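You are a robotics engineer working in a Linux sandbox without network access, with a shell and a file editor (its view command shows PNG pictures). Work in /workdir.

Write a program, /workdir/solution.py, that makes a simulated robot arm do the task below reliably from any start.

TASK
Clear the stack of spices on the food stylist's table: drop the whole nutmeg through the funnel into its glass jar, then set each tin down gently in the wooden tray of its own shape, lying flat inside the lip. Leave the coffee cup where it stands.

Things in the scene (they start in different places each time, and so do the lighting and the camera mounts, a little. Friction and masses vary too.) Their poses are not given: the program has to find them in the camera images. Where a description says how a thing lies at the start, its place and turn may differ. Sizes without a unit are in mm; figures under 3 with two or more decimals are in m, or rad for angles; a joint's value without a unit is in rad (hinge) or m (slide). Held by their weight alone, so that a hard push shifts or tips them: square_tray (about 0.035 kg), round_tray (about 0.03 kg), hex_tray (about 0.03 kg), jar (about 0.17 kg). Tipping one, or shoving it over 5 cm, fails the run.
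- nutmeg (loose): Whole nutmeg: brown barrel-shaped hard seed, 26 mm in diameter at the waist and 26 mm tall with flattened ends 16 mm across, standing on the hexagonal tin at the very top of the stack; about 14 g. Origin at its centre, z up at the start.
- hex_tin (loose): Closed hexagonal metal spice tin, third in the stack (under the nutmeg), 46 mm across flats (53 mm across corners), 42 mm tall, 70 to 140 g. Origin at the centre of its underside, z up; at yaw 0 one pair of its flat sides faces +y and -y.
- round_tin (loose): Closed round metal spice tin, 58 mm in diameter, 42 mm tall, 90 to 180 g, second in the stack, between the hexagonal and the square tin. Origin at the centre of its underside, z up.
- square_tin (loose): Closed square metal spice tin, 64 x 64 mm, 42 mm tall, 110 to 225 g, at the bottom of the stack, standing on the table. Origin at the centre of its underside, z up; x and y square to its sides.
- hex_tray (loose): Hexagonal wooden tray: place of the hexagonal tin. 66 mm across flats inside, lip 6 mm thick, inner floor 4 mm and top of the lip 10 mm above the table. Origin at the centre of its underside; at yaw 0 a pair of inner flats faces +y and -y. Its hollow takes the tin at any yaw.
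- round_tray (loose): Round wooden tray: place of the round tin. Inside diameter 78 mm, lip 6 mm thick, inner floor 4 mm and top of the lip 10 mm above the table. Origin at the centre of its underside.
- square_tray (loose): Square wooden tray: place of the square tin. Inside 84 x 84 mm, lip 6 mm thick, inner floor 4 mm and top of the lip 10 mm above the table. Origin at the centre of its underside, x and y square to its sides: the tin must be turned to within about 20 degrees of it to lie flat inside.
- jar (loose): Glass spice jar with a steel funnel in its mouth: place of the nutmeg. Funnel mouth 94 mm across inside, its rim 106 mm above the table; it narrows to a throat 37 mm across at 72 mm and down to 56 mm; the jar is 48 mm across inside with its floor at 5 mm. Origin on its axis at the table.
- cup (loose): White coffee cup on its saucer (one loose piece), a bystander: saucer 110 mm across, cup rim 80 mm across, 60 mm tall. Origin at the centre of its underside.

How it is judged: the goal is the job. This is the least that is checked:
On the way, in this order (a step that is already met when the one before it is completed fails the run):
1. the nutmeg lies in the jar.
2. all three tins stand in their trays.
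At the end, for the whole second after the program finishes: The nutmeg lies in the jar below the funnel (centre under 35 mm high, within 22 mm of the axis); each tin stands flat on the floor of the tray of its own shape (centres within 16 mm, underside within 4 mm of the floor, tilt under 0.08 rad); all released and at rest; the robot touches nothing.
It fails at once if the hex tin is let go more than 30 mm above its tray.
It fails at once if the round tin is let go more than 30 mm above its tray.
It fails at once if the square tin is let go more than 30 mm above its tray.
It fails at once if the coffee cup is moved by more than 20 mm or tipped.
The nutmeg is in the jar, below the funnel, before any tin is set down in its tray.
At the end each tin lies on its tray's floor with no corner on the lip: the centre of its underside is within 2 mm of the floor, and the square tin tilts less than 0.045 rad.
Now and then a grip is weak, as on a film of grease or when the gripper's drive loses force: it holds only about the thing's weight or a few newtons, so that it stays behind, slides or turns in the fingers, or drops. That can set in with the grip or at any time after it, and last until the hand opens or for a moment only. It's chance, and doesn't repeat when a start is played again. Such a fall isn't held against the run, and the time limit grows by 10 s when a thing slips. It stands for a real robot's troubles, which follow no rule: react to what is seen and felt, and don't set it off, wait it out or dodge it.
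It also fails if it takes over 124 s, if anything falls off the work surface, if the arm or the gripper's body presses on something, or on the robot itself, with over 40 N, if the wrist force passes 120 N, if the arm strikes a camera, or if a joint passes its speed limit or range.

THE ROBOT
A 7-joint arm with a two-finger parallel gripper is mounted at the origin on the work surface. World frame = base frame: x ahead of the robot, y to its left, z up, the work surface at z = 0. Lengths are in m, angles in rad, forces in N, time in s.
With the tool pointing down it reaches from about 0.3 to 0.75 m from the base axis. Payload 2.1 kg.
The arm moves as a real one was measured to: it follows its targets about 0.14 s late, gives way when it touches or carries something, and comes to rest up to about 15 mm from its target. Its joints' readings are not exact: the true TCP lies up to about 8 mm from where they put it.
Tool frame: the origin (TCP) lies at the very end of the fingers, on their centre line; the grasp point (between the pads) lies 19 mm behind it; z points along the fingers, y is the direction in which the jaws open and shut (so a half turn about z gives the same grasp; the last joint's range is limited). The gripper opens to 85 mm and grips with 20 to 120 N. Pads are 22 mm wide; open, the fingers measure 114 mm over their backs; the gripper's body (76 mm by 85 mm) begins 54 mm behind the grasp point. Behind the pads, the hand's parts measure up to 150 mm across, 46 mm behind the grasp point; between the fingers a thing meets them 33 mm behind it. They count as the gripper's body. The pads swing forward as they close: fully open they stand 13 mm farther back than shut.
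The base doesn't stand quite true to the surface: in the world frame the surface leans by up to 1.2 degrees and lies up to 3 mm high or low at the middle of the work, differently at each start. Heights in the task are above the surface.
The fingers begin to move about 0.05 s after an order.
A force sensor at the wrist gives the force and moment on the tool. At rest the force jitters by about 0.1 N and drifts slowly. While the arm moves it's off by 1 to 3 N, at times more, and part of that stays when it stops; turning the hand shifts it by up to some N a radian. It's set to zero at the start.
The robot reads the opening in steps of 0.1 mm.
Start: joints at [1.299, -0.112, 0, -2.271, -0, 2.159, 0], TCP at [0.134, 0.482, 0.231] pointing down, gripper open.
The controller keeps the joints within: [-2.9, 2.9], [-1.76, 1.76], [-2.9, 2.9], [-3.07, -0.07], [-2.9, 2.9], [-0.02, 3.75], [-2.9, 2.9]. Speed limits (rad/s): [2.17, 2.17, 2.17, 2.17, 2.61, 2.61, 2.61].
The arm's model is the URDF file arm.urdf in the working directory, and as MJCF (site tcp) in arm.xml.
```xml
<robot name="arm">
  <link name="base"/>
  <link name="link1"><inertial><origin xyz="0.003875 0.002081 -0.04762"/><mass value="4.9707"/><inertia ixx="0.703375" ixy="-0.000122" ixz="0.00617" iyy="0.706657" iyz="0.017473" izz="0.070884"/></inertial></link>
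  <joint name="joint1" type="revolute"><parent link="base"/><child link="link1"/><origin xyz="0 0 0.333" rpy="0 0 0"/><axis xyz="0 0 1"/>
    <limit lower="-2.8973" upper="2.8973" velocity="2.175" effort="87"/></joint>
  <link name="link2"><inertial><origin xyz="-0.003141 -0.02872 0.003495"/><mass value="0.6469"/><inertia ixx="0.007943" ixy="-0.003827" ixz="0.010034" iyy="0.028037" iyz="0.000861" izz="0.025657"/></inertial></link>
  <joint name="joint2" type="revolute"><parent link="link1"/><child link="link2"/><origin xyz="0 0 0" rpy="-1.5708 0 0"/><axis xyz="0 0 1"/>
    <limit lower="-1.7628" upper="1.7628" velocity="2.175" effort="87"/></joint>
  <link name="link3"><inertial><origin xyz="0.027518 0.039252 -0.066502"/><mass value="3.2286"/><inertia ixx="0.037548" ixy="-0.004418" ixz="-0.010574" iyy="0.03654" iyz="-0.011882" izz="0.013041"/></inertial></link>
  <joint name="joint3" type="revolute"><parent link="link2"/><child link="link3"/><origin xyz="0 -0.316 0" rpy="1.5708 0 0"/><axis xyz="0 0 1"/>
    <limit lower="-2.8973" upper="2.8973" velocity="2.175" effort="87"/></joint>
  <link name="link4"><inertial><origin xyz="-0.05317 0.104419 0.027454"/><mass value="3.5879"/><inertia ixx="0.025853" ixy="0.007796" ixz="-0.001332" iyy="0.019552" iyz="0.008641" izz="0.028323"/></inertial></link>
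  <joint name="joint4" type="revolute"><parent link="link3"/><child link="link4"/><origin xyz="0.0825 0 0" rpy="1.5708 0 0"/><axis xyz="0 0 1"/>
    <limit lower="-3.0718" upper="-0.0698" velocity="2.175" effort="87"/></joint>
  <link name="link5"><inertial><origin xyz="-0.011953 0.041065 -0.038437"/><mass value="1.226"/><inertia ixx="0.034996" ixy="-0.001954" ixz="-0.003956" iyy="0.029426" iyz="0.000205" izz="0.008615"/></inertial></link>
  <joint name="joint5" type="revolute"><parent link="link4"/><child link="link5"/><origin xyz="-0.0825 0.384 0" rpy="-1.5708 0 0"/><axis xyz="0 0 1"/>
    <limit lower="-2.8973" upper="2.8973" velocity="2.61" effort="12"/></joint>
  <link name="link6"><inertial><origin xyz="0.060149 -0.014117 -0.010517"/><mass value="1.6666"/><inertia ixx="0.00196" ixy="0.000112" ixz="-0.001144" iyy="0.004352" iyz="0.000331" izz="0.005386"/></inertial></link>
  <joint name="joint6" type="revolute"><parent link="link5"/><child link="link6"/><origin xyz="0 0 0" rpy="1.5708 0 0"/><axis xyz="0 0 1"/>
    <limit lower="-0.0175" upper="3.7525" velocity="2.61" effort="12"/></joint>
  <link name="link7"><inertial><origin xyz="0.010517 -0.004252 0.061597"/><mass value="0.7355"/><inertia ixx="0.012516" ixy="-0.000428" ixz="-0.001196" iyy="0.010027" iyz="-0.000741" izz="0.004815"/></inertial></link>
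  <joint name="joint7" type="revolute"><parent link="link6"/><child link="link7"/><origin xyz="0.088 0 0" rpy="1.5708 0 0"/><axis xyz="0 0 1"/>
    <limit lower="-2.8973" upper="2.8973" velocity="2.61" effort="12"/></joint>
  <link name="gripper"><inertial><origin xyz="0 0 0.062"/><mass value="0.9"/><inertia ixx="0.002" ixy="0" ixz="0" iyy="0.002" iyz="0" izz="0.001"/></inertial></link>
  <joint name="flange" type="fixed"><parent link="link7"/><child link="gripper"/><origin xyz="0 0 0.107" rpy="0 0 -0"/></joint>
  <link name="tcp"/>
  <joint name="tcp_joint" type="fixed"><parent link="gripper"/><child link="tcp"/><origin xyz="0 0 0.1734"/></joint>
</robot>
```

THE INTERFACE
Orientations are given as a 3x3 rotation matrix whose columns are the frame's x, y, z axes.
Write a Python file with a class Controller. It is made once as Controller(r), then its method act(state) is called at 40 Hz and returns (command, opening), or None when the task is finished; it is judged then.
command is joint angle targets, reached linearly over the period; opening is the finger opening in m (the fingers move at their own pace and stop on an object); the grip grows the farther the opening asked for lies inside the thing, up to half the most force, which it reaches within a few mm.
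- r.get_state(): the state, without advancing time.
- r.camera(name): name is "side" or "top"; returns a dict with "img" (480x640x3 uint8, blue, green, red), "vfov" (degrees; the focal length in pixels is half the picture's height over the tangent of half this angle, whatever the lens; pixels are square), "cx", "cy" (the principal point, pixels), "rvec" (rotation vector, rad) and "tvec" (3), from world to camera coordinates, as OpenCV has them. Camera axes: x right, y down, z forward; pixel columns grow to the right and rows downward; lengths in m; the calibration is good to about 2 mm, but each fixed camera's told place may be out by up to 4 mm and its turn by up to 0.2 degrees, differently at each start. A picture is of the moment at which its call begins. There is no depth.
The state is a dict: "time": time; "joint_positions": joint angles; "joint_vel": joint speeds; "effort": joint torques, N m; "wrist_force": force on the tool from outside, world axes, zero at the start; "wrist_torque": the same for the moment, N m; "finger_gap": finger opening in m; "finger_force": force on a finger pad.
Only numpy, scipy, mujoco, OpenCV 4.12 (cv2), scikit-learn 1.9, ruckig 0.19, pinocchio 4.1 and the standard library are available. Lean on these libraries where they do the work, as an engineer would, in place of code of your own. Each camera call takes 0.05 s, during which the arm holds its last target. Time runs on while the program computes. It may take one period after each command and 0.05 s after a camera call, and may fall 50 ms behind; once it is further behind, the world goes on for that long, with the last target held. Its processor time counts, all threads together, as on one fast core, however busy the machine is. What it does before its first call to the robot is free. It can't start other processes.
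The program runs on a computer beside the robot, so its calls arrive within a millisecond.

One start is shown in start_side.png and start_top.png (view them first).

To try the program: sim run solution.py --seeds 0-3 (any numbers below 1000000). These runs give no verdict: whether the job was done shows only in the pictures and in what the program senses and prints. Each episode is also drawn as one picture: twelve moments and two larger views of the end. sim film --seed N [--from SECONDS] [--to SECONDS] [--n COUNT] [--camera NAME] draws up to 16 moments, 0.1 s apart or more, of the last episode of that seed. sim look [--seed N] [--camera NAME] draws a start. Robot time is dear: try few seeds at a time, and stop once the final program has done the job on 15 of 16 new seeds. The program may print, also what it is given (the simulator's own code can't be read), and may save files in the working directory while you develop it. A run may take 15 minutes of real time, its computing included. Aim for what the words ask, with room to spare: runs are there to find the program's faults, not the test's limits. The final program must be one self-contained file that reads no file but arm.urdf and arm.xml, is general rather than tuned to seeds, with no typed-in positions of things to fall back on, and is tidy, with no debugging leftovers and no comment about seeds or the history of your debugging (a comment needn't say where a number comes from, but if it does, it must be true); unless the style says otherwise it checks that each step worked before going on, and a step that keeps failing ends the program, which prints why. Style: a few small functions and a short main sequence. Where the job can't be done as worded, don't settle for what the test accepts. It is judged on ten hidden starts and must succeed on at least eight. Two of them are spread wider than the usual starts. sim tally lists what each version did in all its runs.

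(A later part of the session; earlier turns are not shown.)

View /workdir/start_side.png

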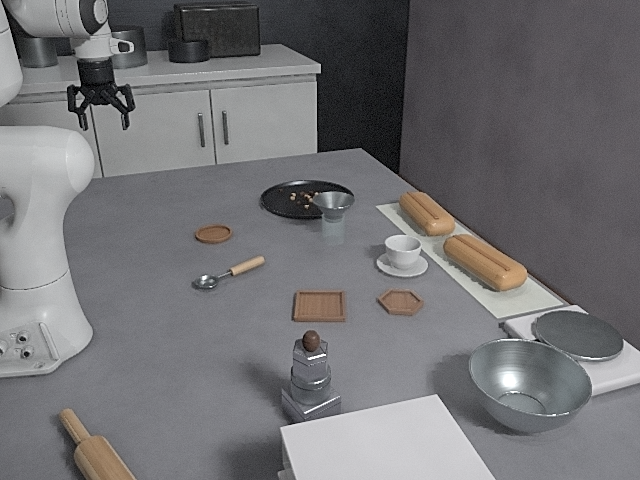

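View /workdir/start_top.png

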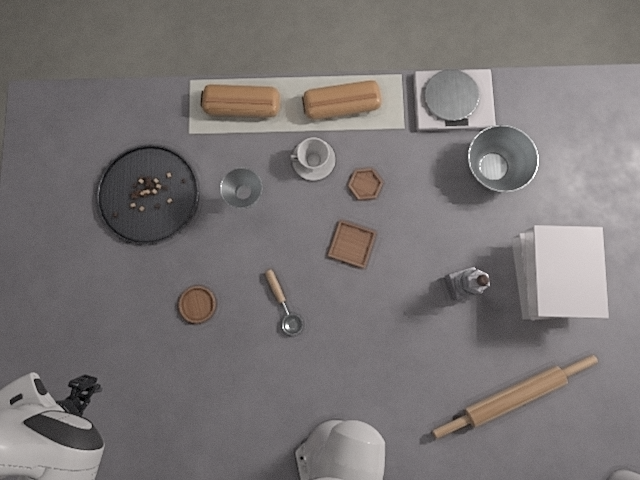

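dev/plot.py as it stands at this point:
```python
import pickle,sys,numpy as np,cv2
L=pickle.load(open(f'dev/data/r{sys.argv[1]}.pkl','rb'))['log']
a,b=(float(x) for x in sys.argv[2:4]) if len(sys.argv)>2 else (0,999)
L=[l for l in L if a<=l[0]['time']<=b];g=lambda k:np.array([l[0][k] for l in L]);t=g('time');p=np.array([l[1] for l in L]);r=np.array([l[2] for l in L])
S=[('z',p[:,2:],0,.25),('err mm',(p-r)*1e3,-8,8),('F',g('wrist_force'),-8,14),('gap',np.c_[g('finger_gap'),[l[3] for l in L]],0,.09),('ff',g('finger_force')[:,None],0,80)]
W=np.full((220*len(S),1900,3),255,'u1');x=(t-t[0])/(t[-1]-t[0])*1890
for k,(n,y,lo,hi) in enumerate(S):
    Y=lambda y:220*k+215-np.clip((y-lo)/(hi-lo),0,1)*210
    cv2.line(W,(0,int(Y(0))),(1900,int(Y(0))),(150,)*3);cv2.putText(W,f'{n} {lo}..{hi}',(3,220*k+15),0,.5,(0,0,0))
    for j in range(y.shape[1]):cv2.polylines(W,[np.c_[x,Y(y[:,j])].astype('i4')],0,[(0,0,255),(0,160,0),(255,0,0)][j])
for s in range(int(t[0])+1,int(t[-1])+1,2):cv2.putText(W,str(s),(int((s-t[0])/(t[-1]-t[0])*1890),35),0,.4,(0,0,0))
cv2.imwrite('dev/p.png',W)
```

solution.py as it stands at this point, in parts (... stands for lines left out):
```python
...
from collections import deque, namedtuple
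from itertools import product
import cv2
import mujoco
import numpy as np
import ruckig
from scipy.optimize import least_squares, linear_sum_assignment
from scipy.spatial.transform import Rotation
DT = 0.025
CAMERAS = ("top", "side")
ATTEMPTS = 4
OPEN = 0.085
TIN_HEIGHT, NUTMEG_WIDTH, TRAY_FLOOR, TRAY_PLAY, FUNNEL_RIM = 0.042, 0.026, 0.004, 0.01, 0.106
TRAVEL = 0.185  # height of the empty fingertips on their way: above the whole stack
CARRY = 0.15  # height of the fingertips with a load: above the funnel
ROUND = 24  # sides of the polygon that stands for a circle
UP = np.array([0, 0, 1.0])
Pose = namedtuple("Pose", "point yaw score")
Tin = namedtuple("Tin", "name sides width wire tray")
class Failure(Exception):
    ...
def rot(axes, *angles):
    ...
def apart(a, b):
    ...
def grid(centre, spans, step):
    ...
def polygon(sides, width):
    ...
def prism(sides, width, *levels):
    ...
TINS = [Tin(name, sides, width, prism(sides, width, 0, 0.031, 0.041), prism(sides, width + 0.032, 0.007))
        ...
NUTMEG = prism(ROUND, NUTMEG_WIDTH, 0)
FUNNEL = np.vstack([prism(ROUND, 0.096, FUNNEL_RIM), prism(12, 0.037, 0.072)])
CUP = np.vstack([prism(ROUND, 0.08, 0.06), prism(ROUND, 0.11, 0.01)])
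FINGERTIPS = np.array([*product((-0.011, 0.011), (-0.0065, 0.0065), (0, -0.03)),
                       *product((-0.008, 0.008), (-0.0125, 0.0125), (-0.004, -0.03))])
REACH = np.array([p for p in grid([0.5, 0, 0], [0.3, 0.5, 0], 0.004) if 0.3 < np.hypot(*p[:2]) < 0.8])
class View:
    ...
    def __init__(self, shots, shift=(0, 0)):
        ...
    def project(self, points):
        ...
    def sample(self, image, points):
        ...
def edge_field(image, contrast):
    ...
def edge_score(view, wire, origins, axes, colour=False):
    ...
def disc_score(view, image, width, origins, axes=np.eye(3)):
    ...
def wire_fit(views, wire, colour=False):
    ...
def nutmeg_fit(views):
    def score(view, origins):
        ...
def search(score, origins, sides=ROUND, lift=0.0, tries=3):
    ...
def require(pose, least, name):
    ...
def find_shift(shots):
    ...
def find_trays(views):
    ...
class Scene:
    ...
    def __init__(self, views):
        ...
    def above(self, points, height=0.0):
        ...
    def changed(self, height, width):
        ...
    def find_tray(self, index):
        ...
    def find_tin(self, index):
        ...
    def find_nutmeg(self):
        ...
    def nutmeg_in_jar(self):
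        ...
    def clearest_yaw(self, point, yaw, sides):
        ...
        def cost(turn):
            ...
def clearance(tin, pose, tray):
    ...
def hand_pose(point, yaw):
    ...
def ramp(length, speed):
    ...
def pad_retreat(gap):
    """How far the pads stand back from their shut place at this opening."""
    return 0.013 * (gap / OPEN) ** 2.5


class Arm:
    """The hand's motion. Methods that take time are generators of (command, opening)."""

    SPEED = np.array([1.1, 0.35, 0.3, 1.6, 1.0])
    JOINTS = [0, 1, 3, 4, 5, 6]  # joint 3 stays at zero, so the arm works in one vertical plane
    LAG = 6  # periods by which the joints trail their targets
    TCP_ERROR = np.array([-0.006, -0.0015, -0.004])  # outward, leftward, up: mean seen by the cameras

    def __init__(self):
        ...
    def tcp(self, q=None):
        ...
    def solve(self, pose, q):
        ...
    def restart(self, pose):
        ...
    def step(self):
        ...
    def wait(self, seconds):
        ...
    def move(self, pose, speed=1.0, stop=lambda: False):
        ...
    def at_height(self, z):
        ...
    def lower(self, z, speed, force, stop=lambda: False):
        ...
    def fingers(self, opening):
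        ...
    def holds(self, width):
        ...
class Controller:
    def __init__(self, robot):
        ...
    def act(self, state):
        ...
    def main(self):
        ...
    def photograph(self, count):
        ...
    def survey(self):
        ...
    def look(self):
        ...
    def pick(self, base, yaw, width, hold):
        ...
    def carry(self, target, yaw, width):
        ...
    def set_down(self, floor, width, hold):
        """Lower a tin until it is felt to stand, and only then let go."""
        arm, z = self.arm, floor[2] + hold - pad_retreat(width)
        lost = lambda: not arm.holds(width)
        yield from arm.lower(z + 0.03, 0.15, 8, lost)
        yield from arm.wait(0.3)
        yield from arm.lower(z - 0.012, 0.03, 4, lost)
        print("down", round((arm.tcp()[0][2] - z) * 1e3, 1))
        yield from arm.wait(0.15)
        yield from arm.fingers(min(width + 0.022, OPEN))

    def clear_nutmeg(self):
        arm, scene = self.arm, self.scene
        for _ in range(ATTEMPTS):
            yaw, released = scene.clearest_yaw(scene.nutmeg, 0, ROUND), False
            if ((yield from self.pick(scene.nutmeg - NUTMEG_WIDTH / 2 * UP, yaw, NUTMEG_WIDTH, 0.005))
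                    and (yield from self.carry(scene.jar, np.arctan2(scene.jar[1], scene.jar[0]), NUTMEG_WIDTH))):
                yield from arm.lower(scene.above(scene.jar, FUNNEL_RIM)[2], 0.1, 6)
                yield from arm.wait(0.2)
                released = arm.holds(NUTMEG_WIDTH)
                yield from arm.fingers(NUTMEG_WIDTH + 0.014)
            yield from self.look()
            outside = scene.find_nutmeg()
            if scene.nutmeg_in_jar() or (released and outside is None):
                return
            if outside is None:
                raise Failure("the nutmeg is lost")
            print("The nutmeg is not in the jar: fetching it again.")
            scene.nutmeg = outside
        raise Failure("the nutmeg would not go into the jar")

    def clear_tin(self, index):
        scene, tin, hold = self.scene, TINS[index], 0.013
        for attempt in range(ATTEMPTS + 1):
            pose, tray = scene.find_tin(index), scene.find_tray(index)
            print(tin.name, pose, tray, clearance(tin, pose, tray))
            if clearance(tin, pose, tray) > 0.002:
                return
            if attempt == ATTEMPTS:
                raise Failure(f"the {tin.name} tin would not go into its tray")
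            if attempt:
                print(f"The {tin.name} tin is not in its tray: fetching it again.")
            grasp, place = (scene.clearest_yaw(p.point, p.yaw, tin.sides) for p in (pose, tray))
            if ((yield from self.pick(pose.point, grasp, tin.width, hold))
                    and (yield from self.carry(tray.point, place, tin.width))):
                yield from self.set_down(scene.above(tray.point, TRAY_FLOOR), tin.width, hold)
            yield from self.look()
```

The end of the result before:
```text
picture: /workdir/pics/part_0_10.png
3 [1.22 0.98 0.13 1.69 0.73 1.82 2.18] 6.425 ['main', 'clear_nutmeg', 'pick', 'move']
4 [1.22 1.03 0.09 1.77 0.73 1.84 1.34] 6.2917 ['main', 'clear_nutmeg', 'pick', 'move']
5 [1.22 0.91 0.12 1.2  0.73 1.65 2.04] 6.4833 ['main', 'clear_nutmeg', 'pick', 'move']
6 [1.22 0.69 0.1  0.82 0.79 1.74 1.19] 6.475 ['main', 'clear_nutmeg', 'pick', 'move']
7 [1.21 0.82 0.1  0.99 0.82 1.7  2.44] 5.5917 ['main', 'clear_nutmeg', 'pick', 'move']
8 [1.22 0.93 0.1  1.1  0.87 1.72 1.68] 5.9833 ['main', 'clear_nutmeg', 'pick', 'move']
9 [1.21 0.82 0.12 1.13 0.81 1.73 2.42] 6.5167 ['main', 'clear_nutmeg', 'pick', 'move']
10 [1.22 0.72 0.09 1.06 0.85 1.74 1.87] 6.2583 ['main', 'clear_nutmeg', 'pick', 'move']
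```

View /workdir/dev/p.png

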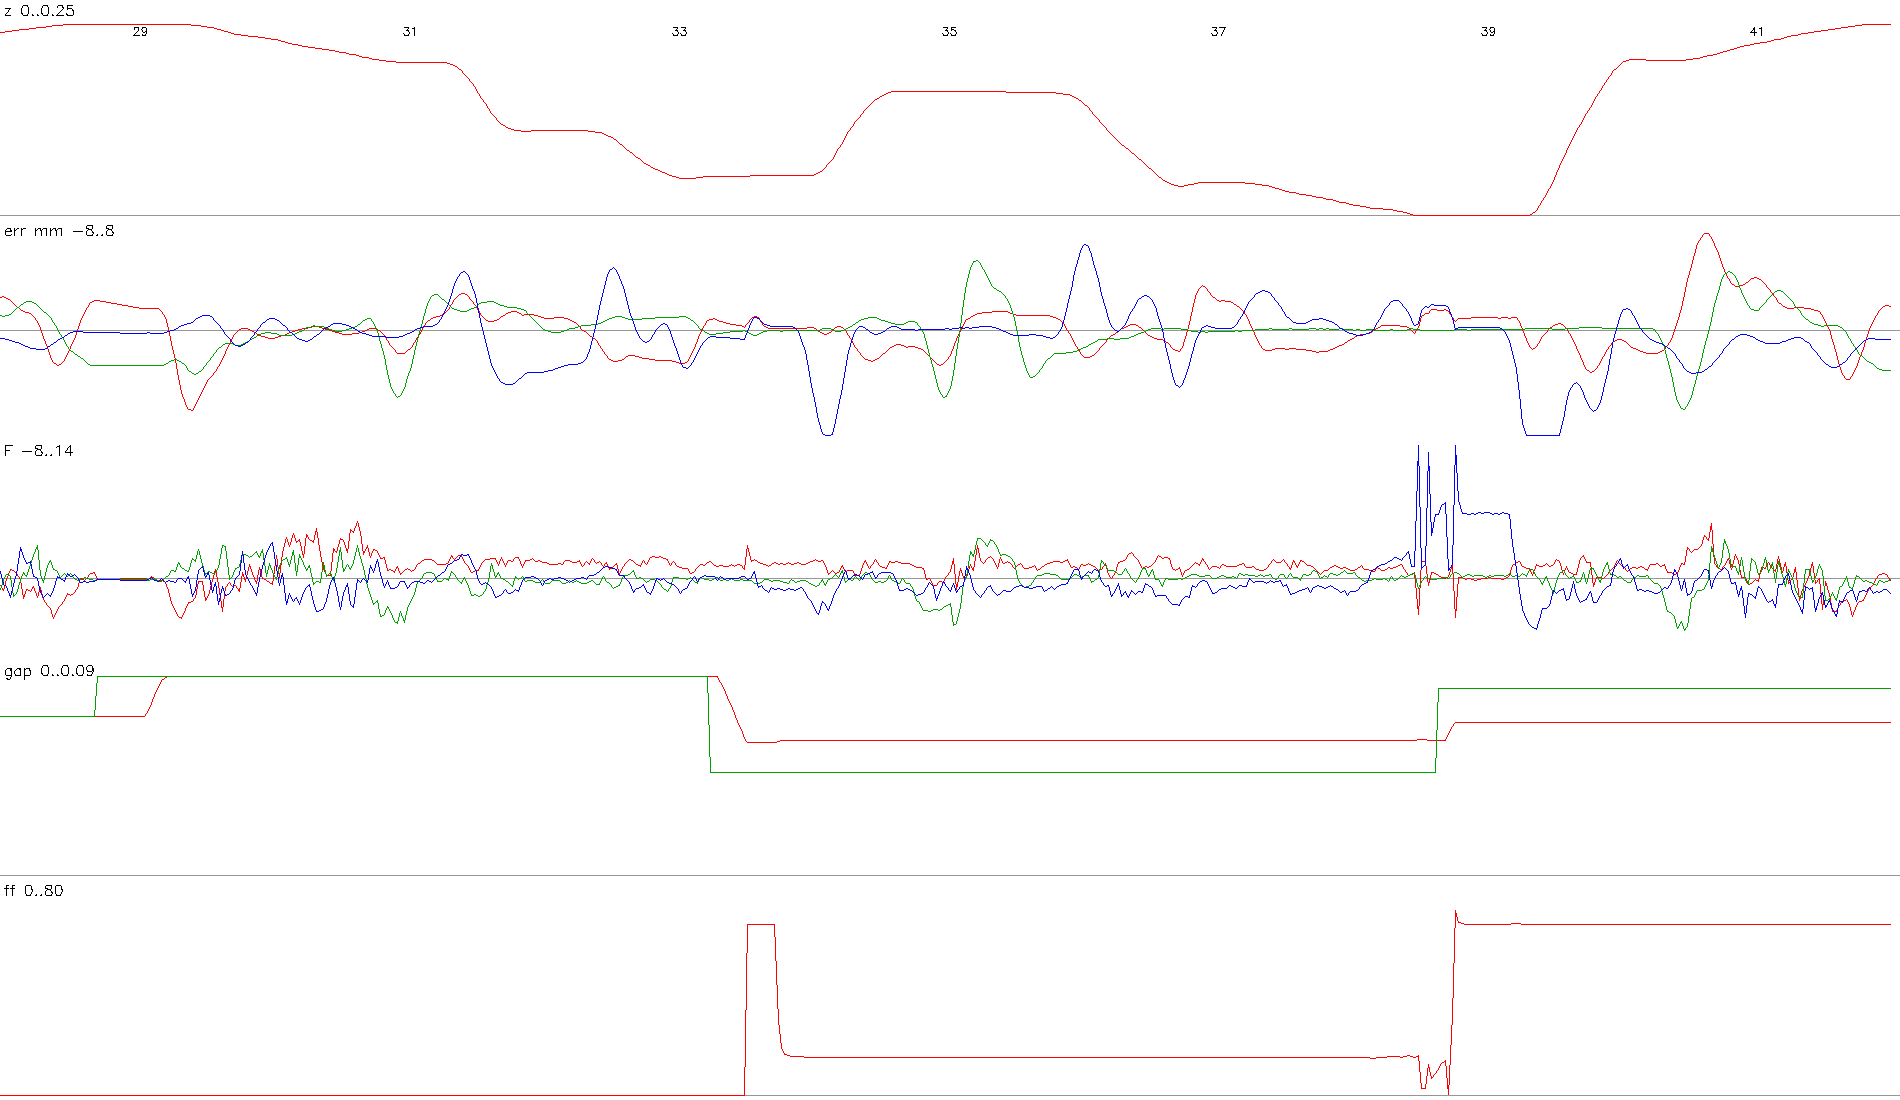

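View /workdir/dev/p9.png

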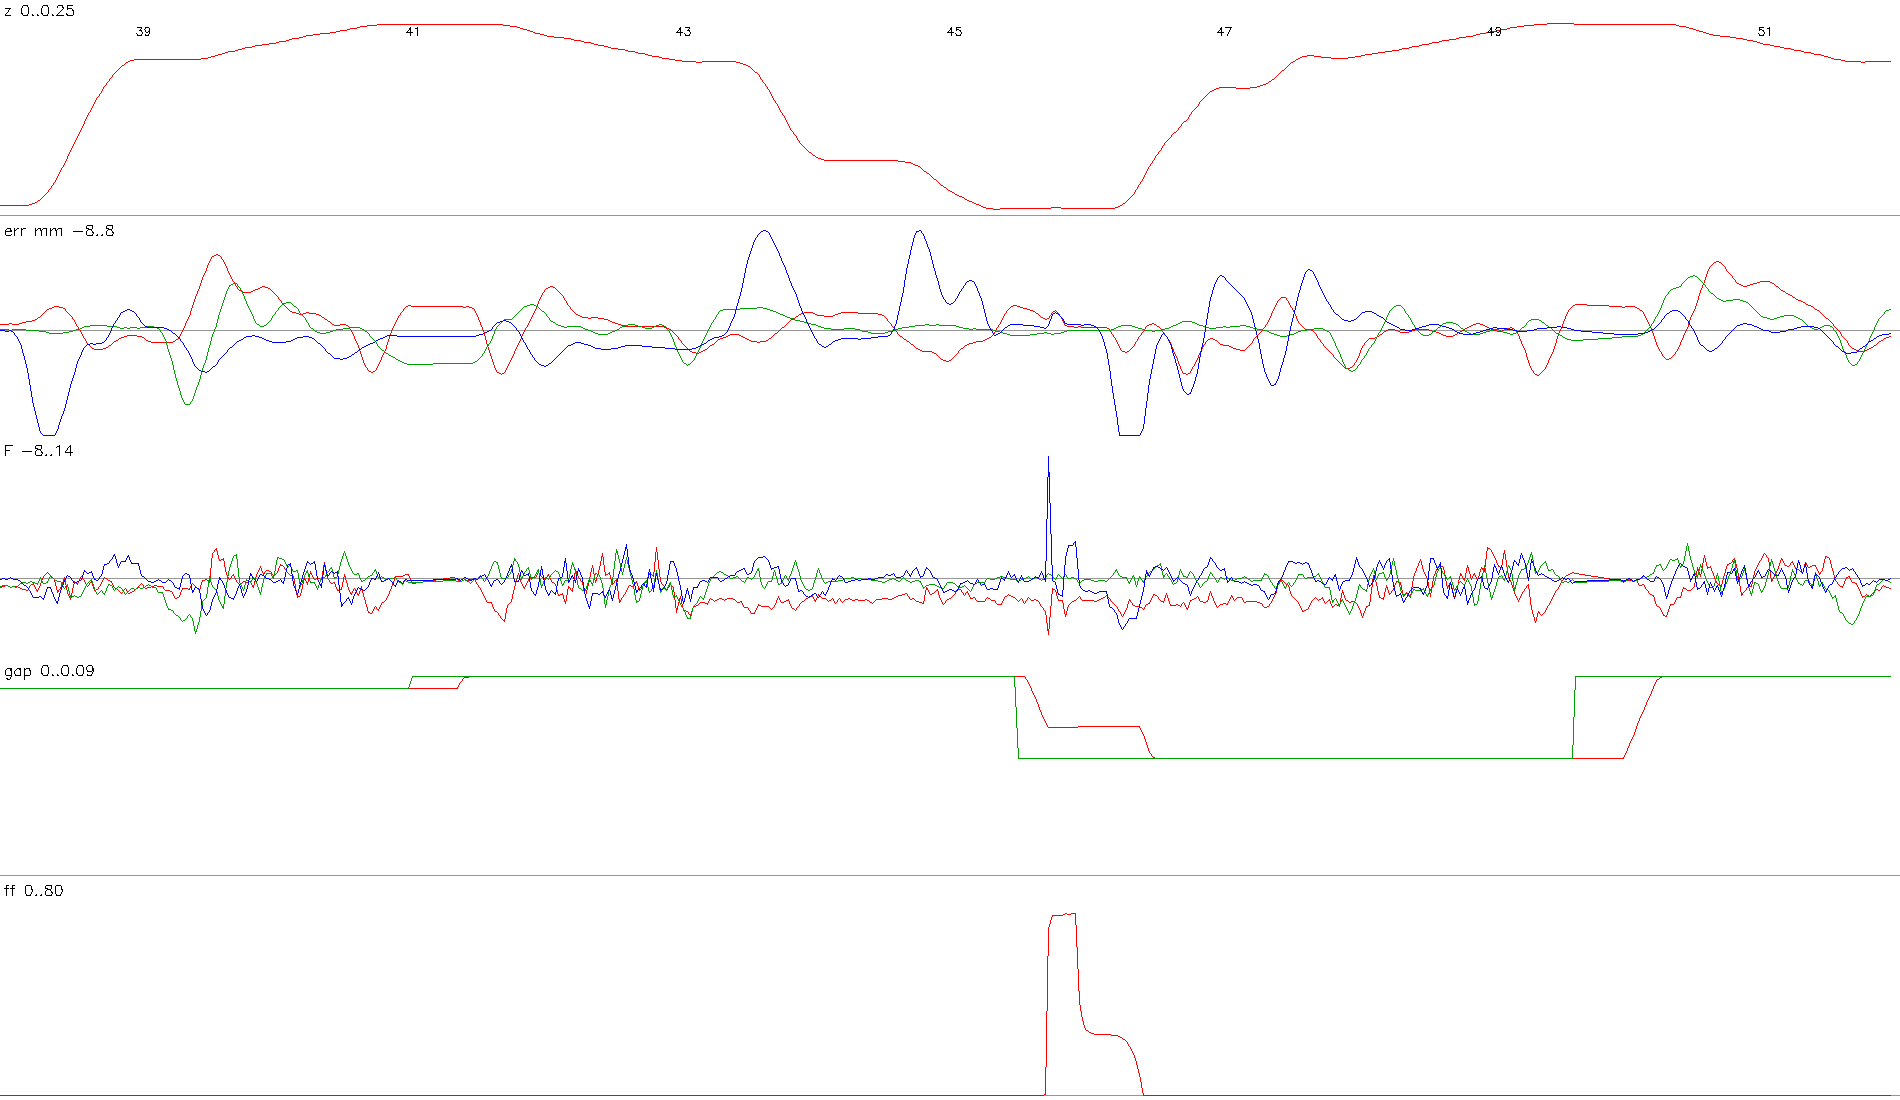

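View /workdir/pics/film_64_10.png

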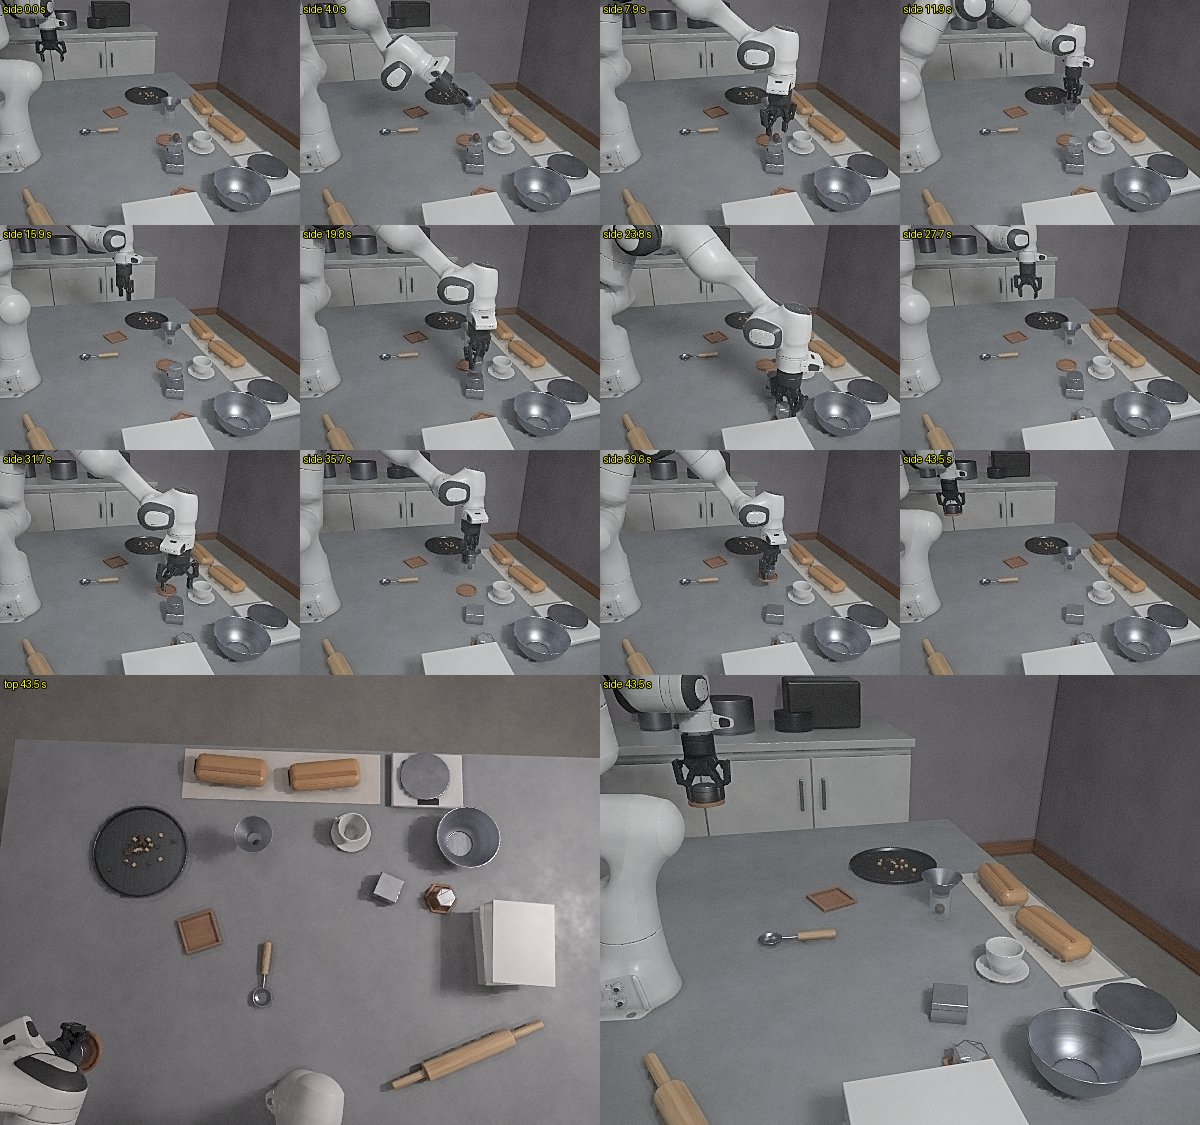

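```bash
cd /workdir; cat > dev/ed.py <<'E'
s=open('/workdir/solution.py').read()
def rep(a,b):
    global s
    assert s.count(a)==1,(s.count(a),a)
    s=s.replace(a,b)
def between(a,b,new):
    global s
    i=s.index(a);j=s.index(b,i) if b else len(s);s=s[:i]+new+s[j:]
def save(): open('/workdir/solution.py','w').write(s)
E
python - <<'E'
exec(open('dev/ed.py').read())
rep('SPEED = np.array([1.1, 0.35, 0.3, 1.6, 1.0])','SPEED = np.array([1.1, 0.28, 0.3, 1.3, 0.7])')
between('        yield from arm.lower(z - 0.012','    def clear_nutmeg','''        yield from arm.lower(z - 0.009, 0.03, 4, lost)
        print("down", round((arm.tcp()[0][2] - z) * 1e3, 1))
        yield from arm.wait(0.15)
        if arm.pose[2] < z - 0.005:  # the fingertips may be inside the lip, where they would grip the tray
            yield from arm.fingers(width + 0.005)
            yield from arm.move(arm.at_height(z + 0.004), 0.2)
            yield from arm.wait(0.15)
        yield from arm.fingers(min(width + 0.022, OPEN))

''')
rep('TINS[index], 0.013','TINS[index], 0.016')
save()
E
cat > dev/inject.py <<'E'

_B2 = Controller
class Controller(_B2):
    def __init__(s, r):
        super().__init__(r); s.rng=np.random.default_rng(); s.plan={k:s.rng.uniform(.3,1.3) for k in WHICH}; s.seen={}; s.until=-1
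    def act(s, st):
        out=super().act(st)
        if out is None: return None
        names=s.log[-1][4]; t=st['time']
        if 'carry' in names and s.arm.opening<.06:
            k=int(np.argmin(abs(np.array([.026,.046,.058,.064])-.014-s.arm.opening)))
            if k in s.plan and t-s.seen.setdefault(k,t)>s.plan[k]:
                del s.plan[k]; s.until=t+.25; s.g=st['finger_gap']+.001; print('INJECT',k,round(t,1),s.arm.tcp()[0])
        return (out[0],s.g) if t<s.until else out
E
cat > dev/goi.sh <<'E'
cd /workdir; (cat solution.py dev/wrap.py; echo "WHICH=$2"; cat dev/inject.py) > dev/injected.py; sim run dev/injected.py --seeds $1 > dev/cap.log; sed 's#/k%s#/r%s#' dev/ren.py | python; grep -v 'c1[0-9]*_0.pkl' dev/cap.log
E
bash dev/goi.sh 11-14 "[0,1,2,3]"
```

```text
seed 11: ran (56.03 s, 1.48 s of it while the program computed)
  peaks (forces smoothed over 0.04 s; joint_speed as a share of its limit): {'wrist_N': 9.49, 'joint_speed': 0.55}
  printed:
    INJECT 0 10.1 [0.5838 0.1083 0.1413]
    nutmeg outside [576.  110.7 134.3] 0 0.13
    in jar [0.6644608, 6.48241e-05]
    hex [594.3 103.7  80.4] 13 0.43 [558.  250.6  -8.5] 17 0.53 -0.1418965247860815
    INJECT 1 20.9 [0.5606 0.2444 0.1416]
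    down 3.7
    hex [560.  250.7  -3.1] 12 0.33 [560.3 251.9  -8.5] 15 0.41 0.008202699587465796
    round [593.6 106.   38.4] 0 0.45 [ 359.7 -229.6   -4.7] 0 0.59 -0.39758812551005773
    INJECT 2 33.3 [ 0.5298 -0.0624  0.1431]
    down 1.2
    round [ 360.7 -231.4    0.7] 0 0.60 [ 359.7 -231.3   -4.7] 0 0.50 0.008999999999999973
    square [593.  106.   -3.6] 83 0.54 [ 683.4 -122.4   -4.6] 68 0.54 -0.175833545409589
    down 8.0
    square [ 683.3 -124.7    0.8] 68 0.53 [ 684.1 -123.1   -4.6] 68 0.38 0.008217458765396958
    Done: the nutmeg is in the jar and the tins are in their trays.
seed 12: ran (64.15 s, 1.82 s of it while the program computed)
  peaks (forces smoothed over 0.04 s; joint_speed as a share of its limit): {'wrist_N': 10.61, 'joint_speed': 0.54}
  printed:
    INJECT 0 11.2 [ 0.5454 -0.1441  0.1513]
    nutmeg outside [475.3  68.7  16.4] 0 0.15
    in jar [0.5476821, 0.021376215]
    hex [448.7  98.1  81.4] 22 0.47 [665.6 145.3  -3.2] -3 0.55 -0.2083888299898357
    INJECT 1 21.5 [0.5762 0.1262 0.1483]
    down 8.7
    hex [668.  144.7   2.3] 3 0.47 [666.6 145.3  -3.1] 57 0.39 0.007144838926872919
    round [453.   90.7  36. ] 0 0.44 [ 661. -167.    1.] 0 0.52 -0.3192996279985752
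    INJECT 2 33.9 [0.5199 0.039  0.1457]
    down 1.0
    round [ 662.  -168.7    5.8] 0 0.50 [ 662.3 -169.     1.2] 0 0.32 0.009575735931288066
    square [454.7  92.4  -2.6] 78 0.53 [414.4 326.   -8.1] 68 0.50 -0.19710703660096748
    INJECT 3 47.6 [0.4543 0.1501 0.1477]
    square [464.7 253.4  -1.2] 78 0.46 [412.4 326.7  -8.1] 67 0.46 -0.07272486941297096
    The square tin is not in its tray: fetching it again.
    down 4.6
    square [410.  332.   -3.5] 70 0.53 [413.1 328.   -8.2] 68 0.37 0.004676153306568634
    Done: the nutmeg is in the jar and the tins are in their trays.
seed 13: ran (63.28 s, 1.52 s of it while the program computed)
  peaks (forces smoothed over 0.04 s; joint_speed as a share of its limit): {'wrist_N': 6.66, 'joint_speed': 0.73}
  printed:
    INJECT 0 11.3 [ 0.5109 -0.0774  0.1468]
    nutmeg outside [ 564.  -184.7  140.4] 0 0.12
    in jar [0.5695319, 0.27504832]
    hex [ 562.7 -199.7   81.2] 52 0.45 [ 698.7 -168.6   -5.2] -5 0.53 -0.12711712211163817
    INJECT 1 22.7 [ 0.6687 -0.1759  0.1423]
    down 4.7
    hex [ 697.4 -170.    -1.3] 53 0.45 [ 701.  -169.9   -5.3] 55 0.37 0.006300234918335635
    round [ 561.3 -198.    39.2] 0 0.41 [352.6 283.4   1. ] 0 0.56 -0.5112546293818288
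    INJECT 2 35.6 [ 0.5662 -0.062   0.1451]
    round [600.  213.3   2.9] 0 0.27 [352.6 283.4   1.1] 0 0.56 -0.2471132644856022
    The round tin is not in its tray: fetching it again.
    round [598.  225.4  -3.8] 0 0.28 [352.6 283.4   1.1] 0 0.56 -0.2420497023872836
    The round tin is not in its tray: fetching it again.
    round [598.7 226.1  -4.5] 0 0.29 [352.6 283.4   1.1] 0 0.56 -0.24254467713411423
    The round tin is not in its tray: fetching it again.
    round [600.4 231.8  -7.2] 0 0.29 [352.6 283.4   1.1] 0 0.56 -0.24271148248172128
    Stopped: the round tin would not go into its tray
seed 14: ran (59.79 s, 1.64 s of it while the program computed)
  peaks (forces smoothed over 0.04 s; joint_speed as a share of its limit): {'wrist_N': 9.96, 'joint_speed': 0.54}
  printed:
    INJECT 0 11.3 [0.6455 0.1366 0.1464]
    nutmeg outside [ 606.  -280.7   13.2] 0 0.13
    in jar [0.0643463, 0.0]
    hex [ 573.7 -264.3   88.4] 25 0.42 [456.  255.2  -4.8] 0 0.51 -0.5129570507469932
    INJECT 1 21.5 [ 0.5961 -0.0672  0.1502]
    down 3.9
    hex [458.  255.3   0.6] 5 0.50 [457.3 256.9  -4.9] 0 0.43 0.007330175938543935
    round [ 573.7 -268.    45. ] 0 0.52 [604.6  91.4  -2.2] 0 0.55 -0.3494000000000001
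    INJECT 2 34.5 [ 0.5904 -0.2248  0.1505]
    down 3.9
    round [606.6  89.3   3.1] 0 0.58 [601.6  90.1  -2.3] 0 0.39 0.004963315632472598
    square [ 573.7 -269.3    3. ] 23 0.59 [ 398.7 -272.     0.1] 13 0.51 -0.16603080106780155
    INJECT 3 49.9 [ 0.5374 -0.2763  0.1522]
    down 1.2
    square [ 400.  -275.3    4.2] 13 0.59 [ 398.7 -270.7    0.1] 13 0.38 0.005224494902882744
    Done: the nutmeg is in the jar and the tins are in their trays.
seed 11 drawn, picture: /workdir/pics/film_68_11.png
seed 12 drawn, picture: /workdir/pics/film_68_12.png
seed 13 drawn, picture: /workdir/pics/film_68_13.png
seed 14 drawn, picture: /workdir/pics/film_68_14.png
4 run
```

```bash
cd /workdir; sim film --seed 13 --from 35.5 --to 37.7 --n 12; python dev/plot.py 13 32 40
```

View /workdir/pics/film_68_13.png

```text
picture: /workdir/pics/part_1_13.png
```

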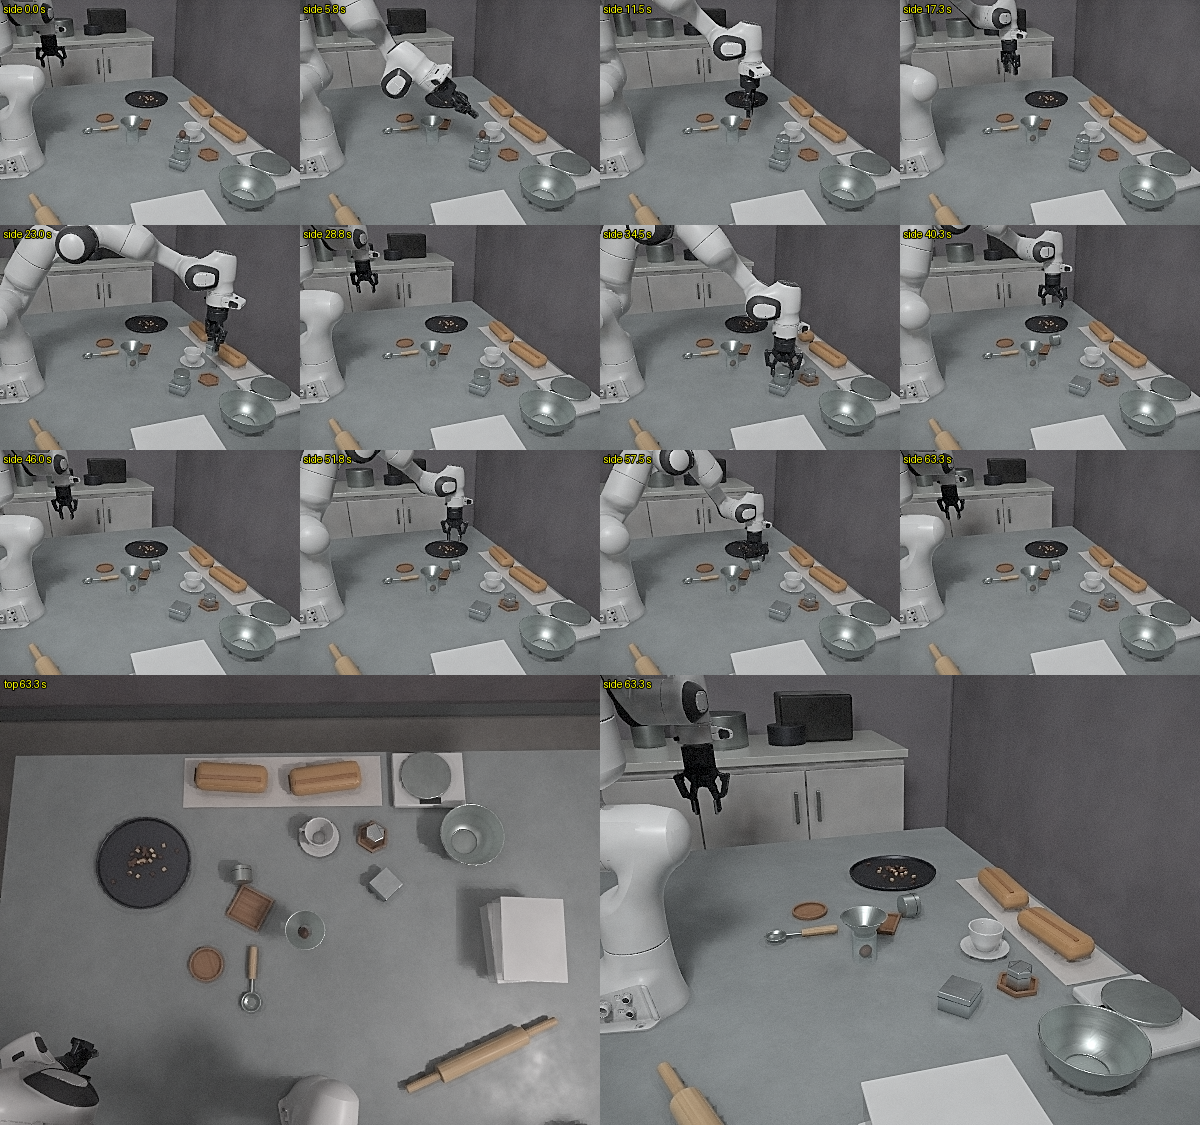

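```bash
cd /workdir; cat > dev/t5.py <<'E'
import sys,pickle,io,contextlib;sys.path.insert(0,'.')
from solution import *
import solution as S
np.set_printoptions(precision=2,suppress=True,linewidth=170)
def crop(view,o,h=24,k=6):
    u0=view.project(o).astype(int)-h
    return cv2.resize(np.pad(view.image.clip(0,255).astype('u1'),((99,99),(99,99),(0,0)))[u0[1]+99:u0[1]+99+2*h,u0[0]+99:u0[0]+99+2*h],None,fx=k,fy=k,interpolation=cv2.INTER_CUBIC),u0
def draw(view,wire,o,axes,im,u0,k,col=(0,0,255)):
    p,t,a,b=(wire@axes.T).transpose(1,0,2);s=view.eye-o;seen=(a@s>0)|(b@s>0)
    for uv in view.project(p[seen]+o): cv2.circle(im,tuple(((uv-u0+.5)*k).astype(int)),1,col,-1)
def looks(s):
    D=pickle.load(open(f'dev/data/r{s}.pkl','rb'));P=[p for t,p in D['pics'] if len(p[0])>1]
    return [list(map(View,p,D['shifts'])) for p in P]
if __name__=='__main__':
  cases=[];J=[];ims=[]
  for s in [0,1,2,3,4,5,6,7,8,11,14]:
    V=looks(s);sc=Scene(V[0]);sc.views=V[1];r=[]
    floor=sc.above(grid(sc.jar,[.012,.012,0],.004),.018)[:,None]+grid(0,[.005]*3,.005)
    f=lambda fl:[round(float(n.sample(1-n.grey/(a.grey+1),fl).mean(1).max()),2) for n,a in zip(V[1],V[0])]
    print(s,'dark',f(floor),'neg',f(floor+[.06,0,0]),f(floor+[-.06,0,0]))
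    J.append(np.vstack([crop(v,sc.above(sc.jar,.03),30,3)[0] for v in V[1]]))
    for i in range(3):
        for k in(1,2):
            sc.views=V[i+k];p=sc.find_tin(i);t=sc.find_tray(i);cases.append((sc.views,i,p))
            if s in(5,6,14):
              for v in sc.views:
                im,u0=crop(v,p.point+.02*UP,32,5);draw(v,TINS[i].wire,p.point,rot('z',p.yaw),im,u0,5);draw(v,TINS[i].tray,t.point,rot('z',t.yaw),im,u0,5,(0,255,0));r.append(im)
    if r:ims+=[np.hstack(r[:6]),np.hstack(r[6:])]
  cv2.imwrite('dev/z.png',np.vstack(ims));cv2.imwrite('dev/z1.png',np.hstack(J))
  def ev(x):
    o=[]
    for V,i,p in cases:
        t=TINS[i];w=prism(t.sides,t.width+x[2],0,x[0],x[1]);top=abs(w[:,0,2]-x[1])<1e-6;w[top,0,:2]*=(t.width+x[3])/(t.width+x[2])
        o.append(wire_fit(V,w)(grid(p.point,[.003,.003,.003],.001),p.yaw).max())
    return np.mean(o)
  for x in[(.031,.041,0,0),(.028,.041,0,0),(.030,.041,0,0),(.033,.041,0,0),(.031,.039,0,0),(.031,.042,0,0),(.031,.042,0,-.002),(.031,.042,0,-.005),(.031,.041,-.0015,0),(.031,.041,.0015,0),(.031,.041,0,.0015)]:print(x,ev(x).round(3))
E
python dev/t5.py
```

View /workdir/dev/z.png

View /workdir/dev/z1.png

```text
0 dark [0.73, 0.38] neg [0.01, 0.01] [0.01, 0.01]
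1 dark [0.53, 0.4] neg [0.04, 0.01] [0.02, 0.02]
2 dark [0.59, 0.32] neg [0.02, 0.01] [0.01, 0.01]
3 dark [0.57, 0.36] neg [0.04, 0.02] [0.02, 0.01]
4 dark [0.48, 0.28] neg [0.02, 0.01] [0.02, 0.01]
5 dark [0.66, 0.33] neg [0.04, 0.02] [0.02, 0.01]
6 dark [0.52, 0.47] neg [0.03, 0.02] [0.02, 0.04]
7 dark [0.68, 0.34] neg [0.03, 0.01] [0.02, 0.01]
8 dark [0.34, 0.36] neg [0.04, 0.01] [0.01, 0.02]
11 dark [0.66, 0.32] neg [0.03, 0.01] [0.02, 0.01]
14 dark [0.47, 0.38] neg [0.03, 0.02] [0.02, 0.01]
(0.031, 0.041, 0, 0) 0.51
(0.028, 0.041, 0, 0) 0.504
(0.03, 0.041, 0, 0) 0.507
(0.033, 0.041, 0, 0) 0.513
(0.031, 0.039, 0, 0) 0.51
(0.031, 0.042, 0, 0) 0.508
(0.031, 0.042, 0, -0.002) 0.513
(0.031, 0.042, 0, -0.005) 0.494
(0.031, 0.041, -0.0015, 0) 0.514
(0.031, 0.041, 0.0015, 0) 0.494
(0.031, 0.041, 0, 0.0015) 0.497
```

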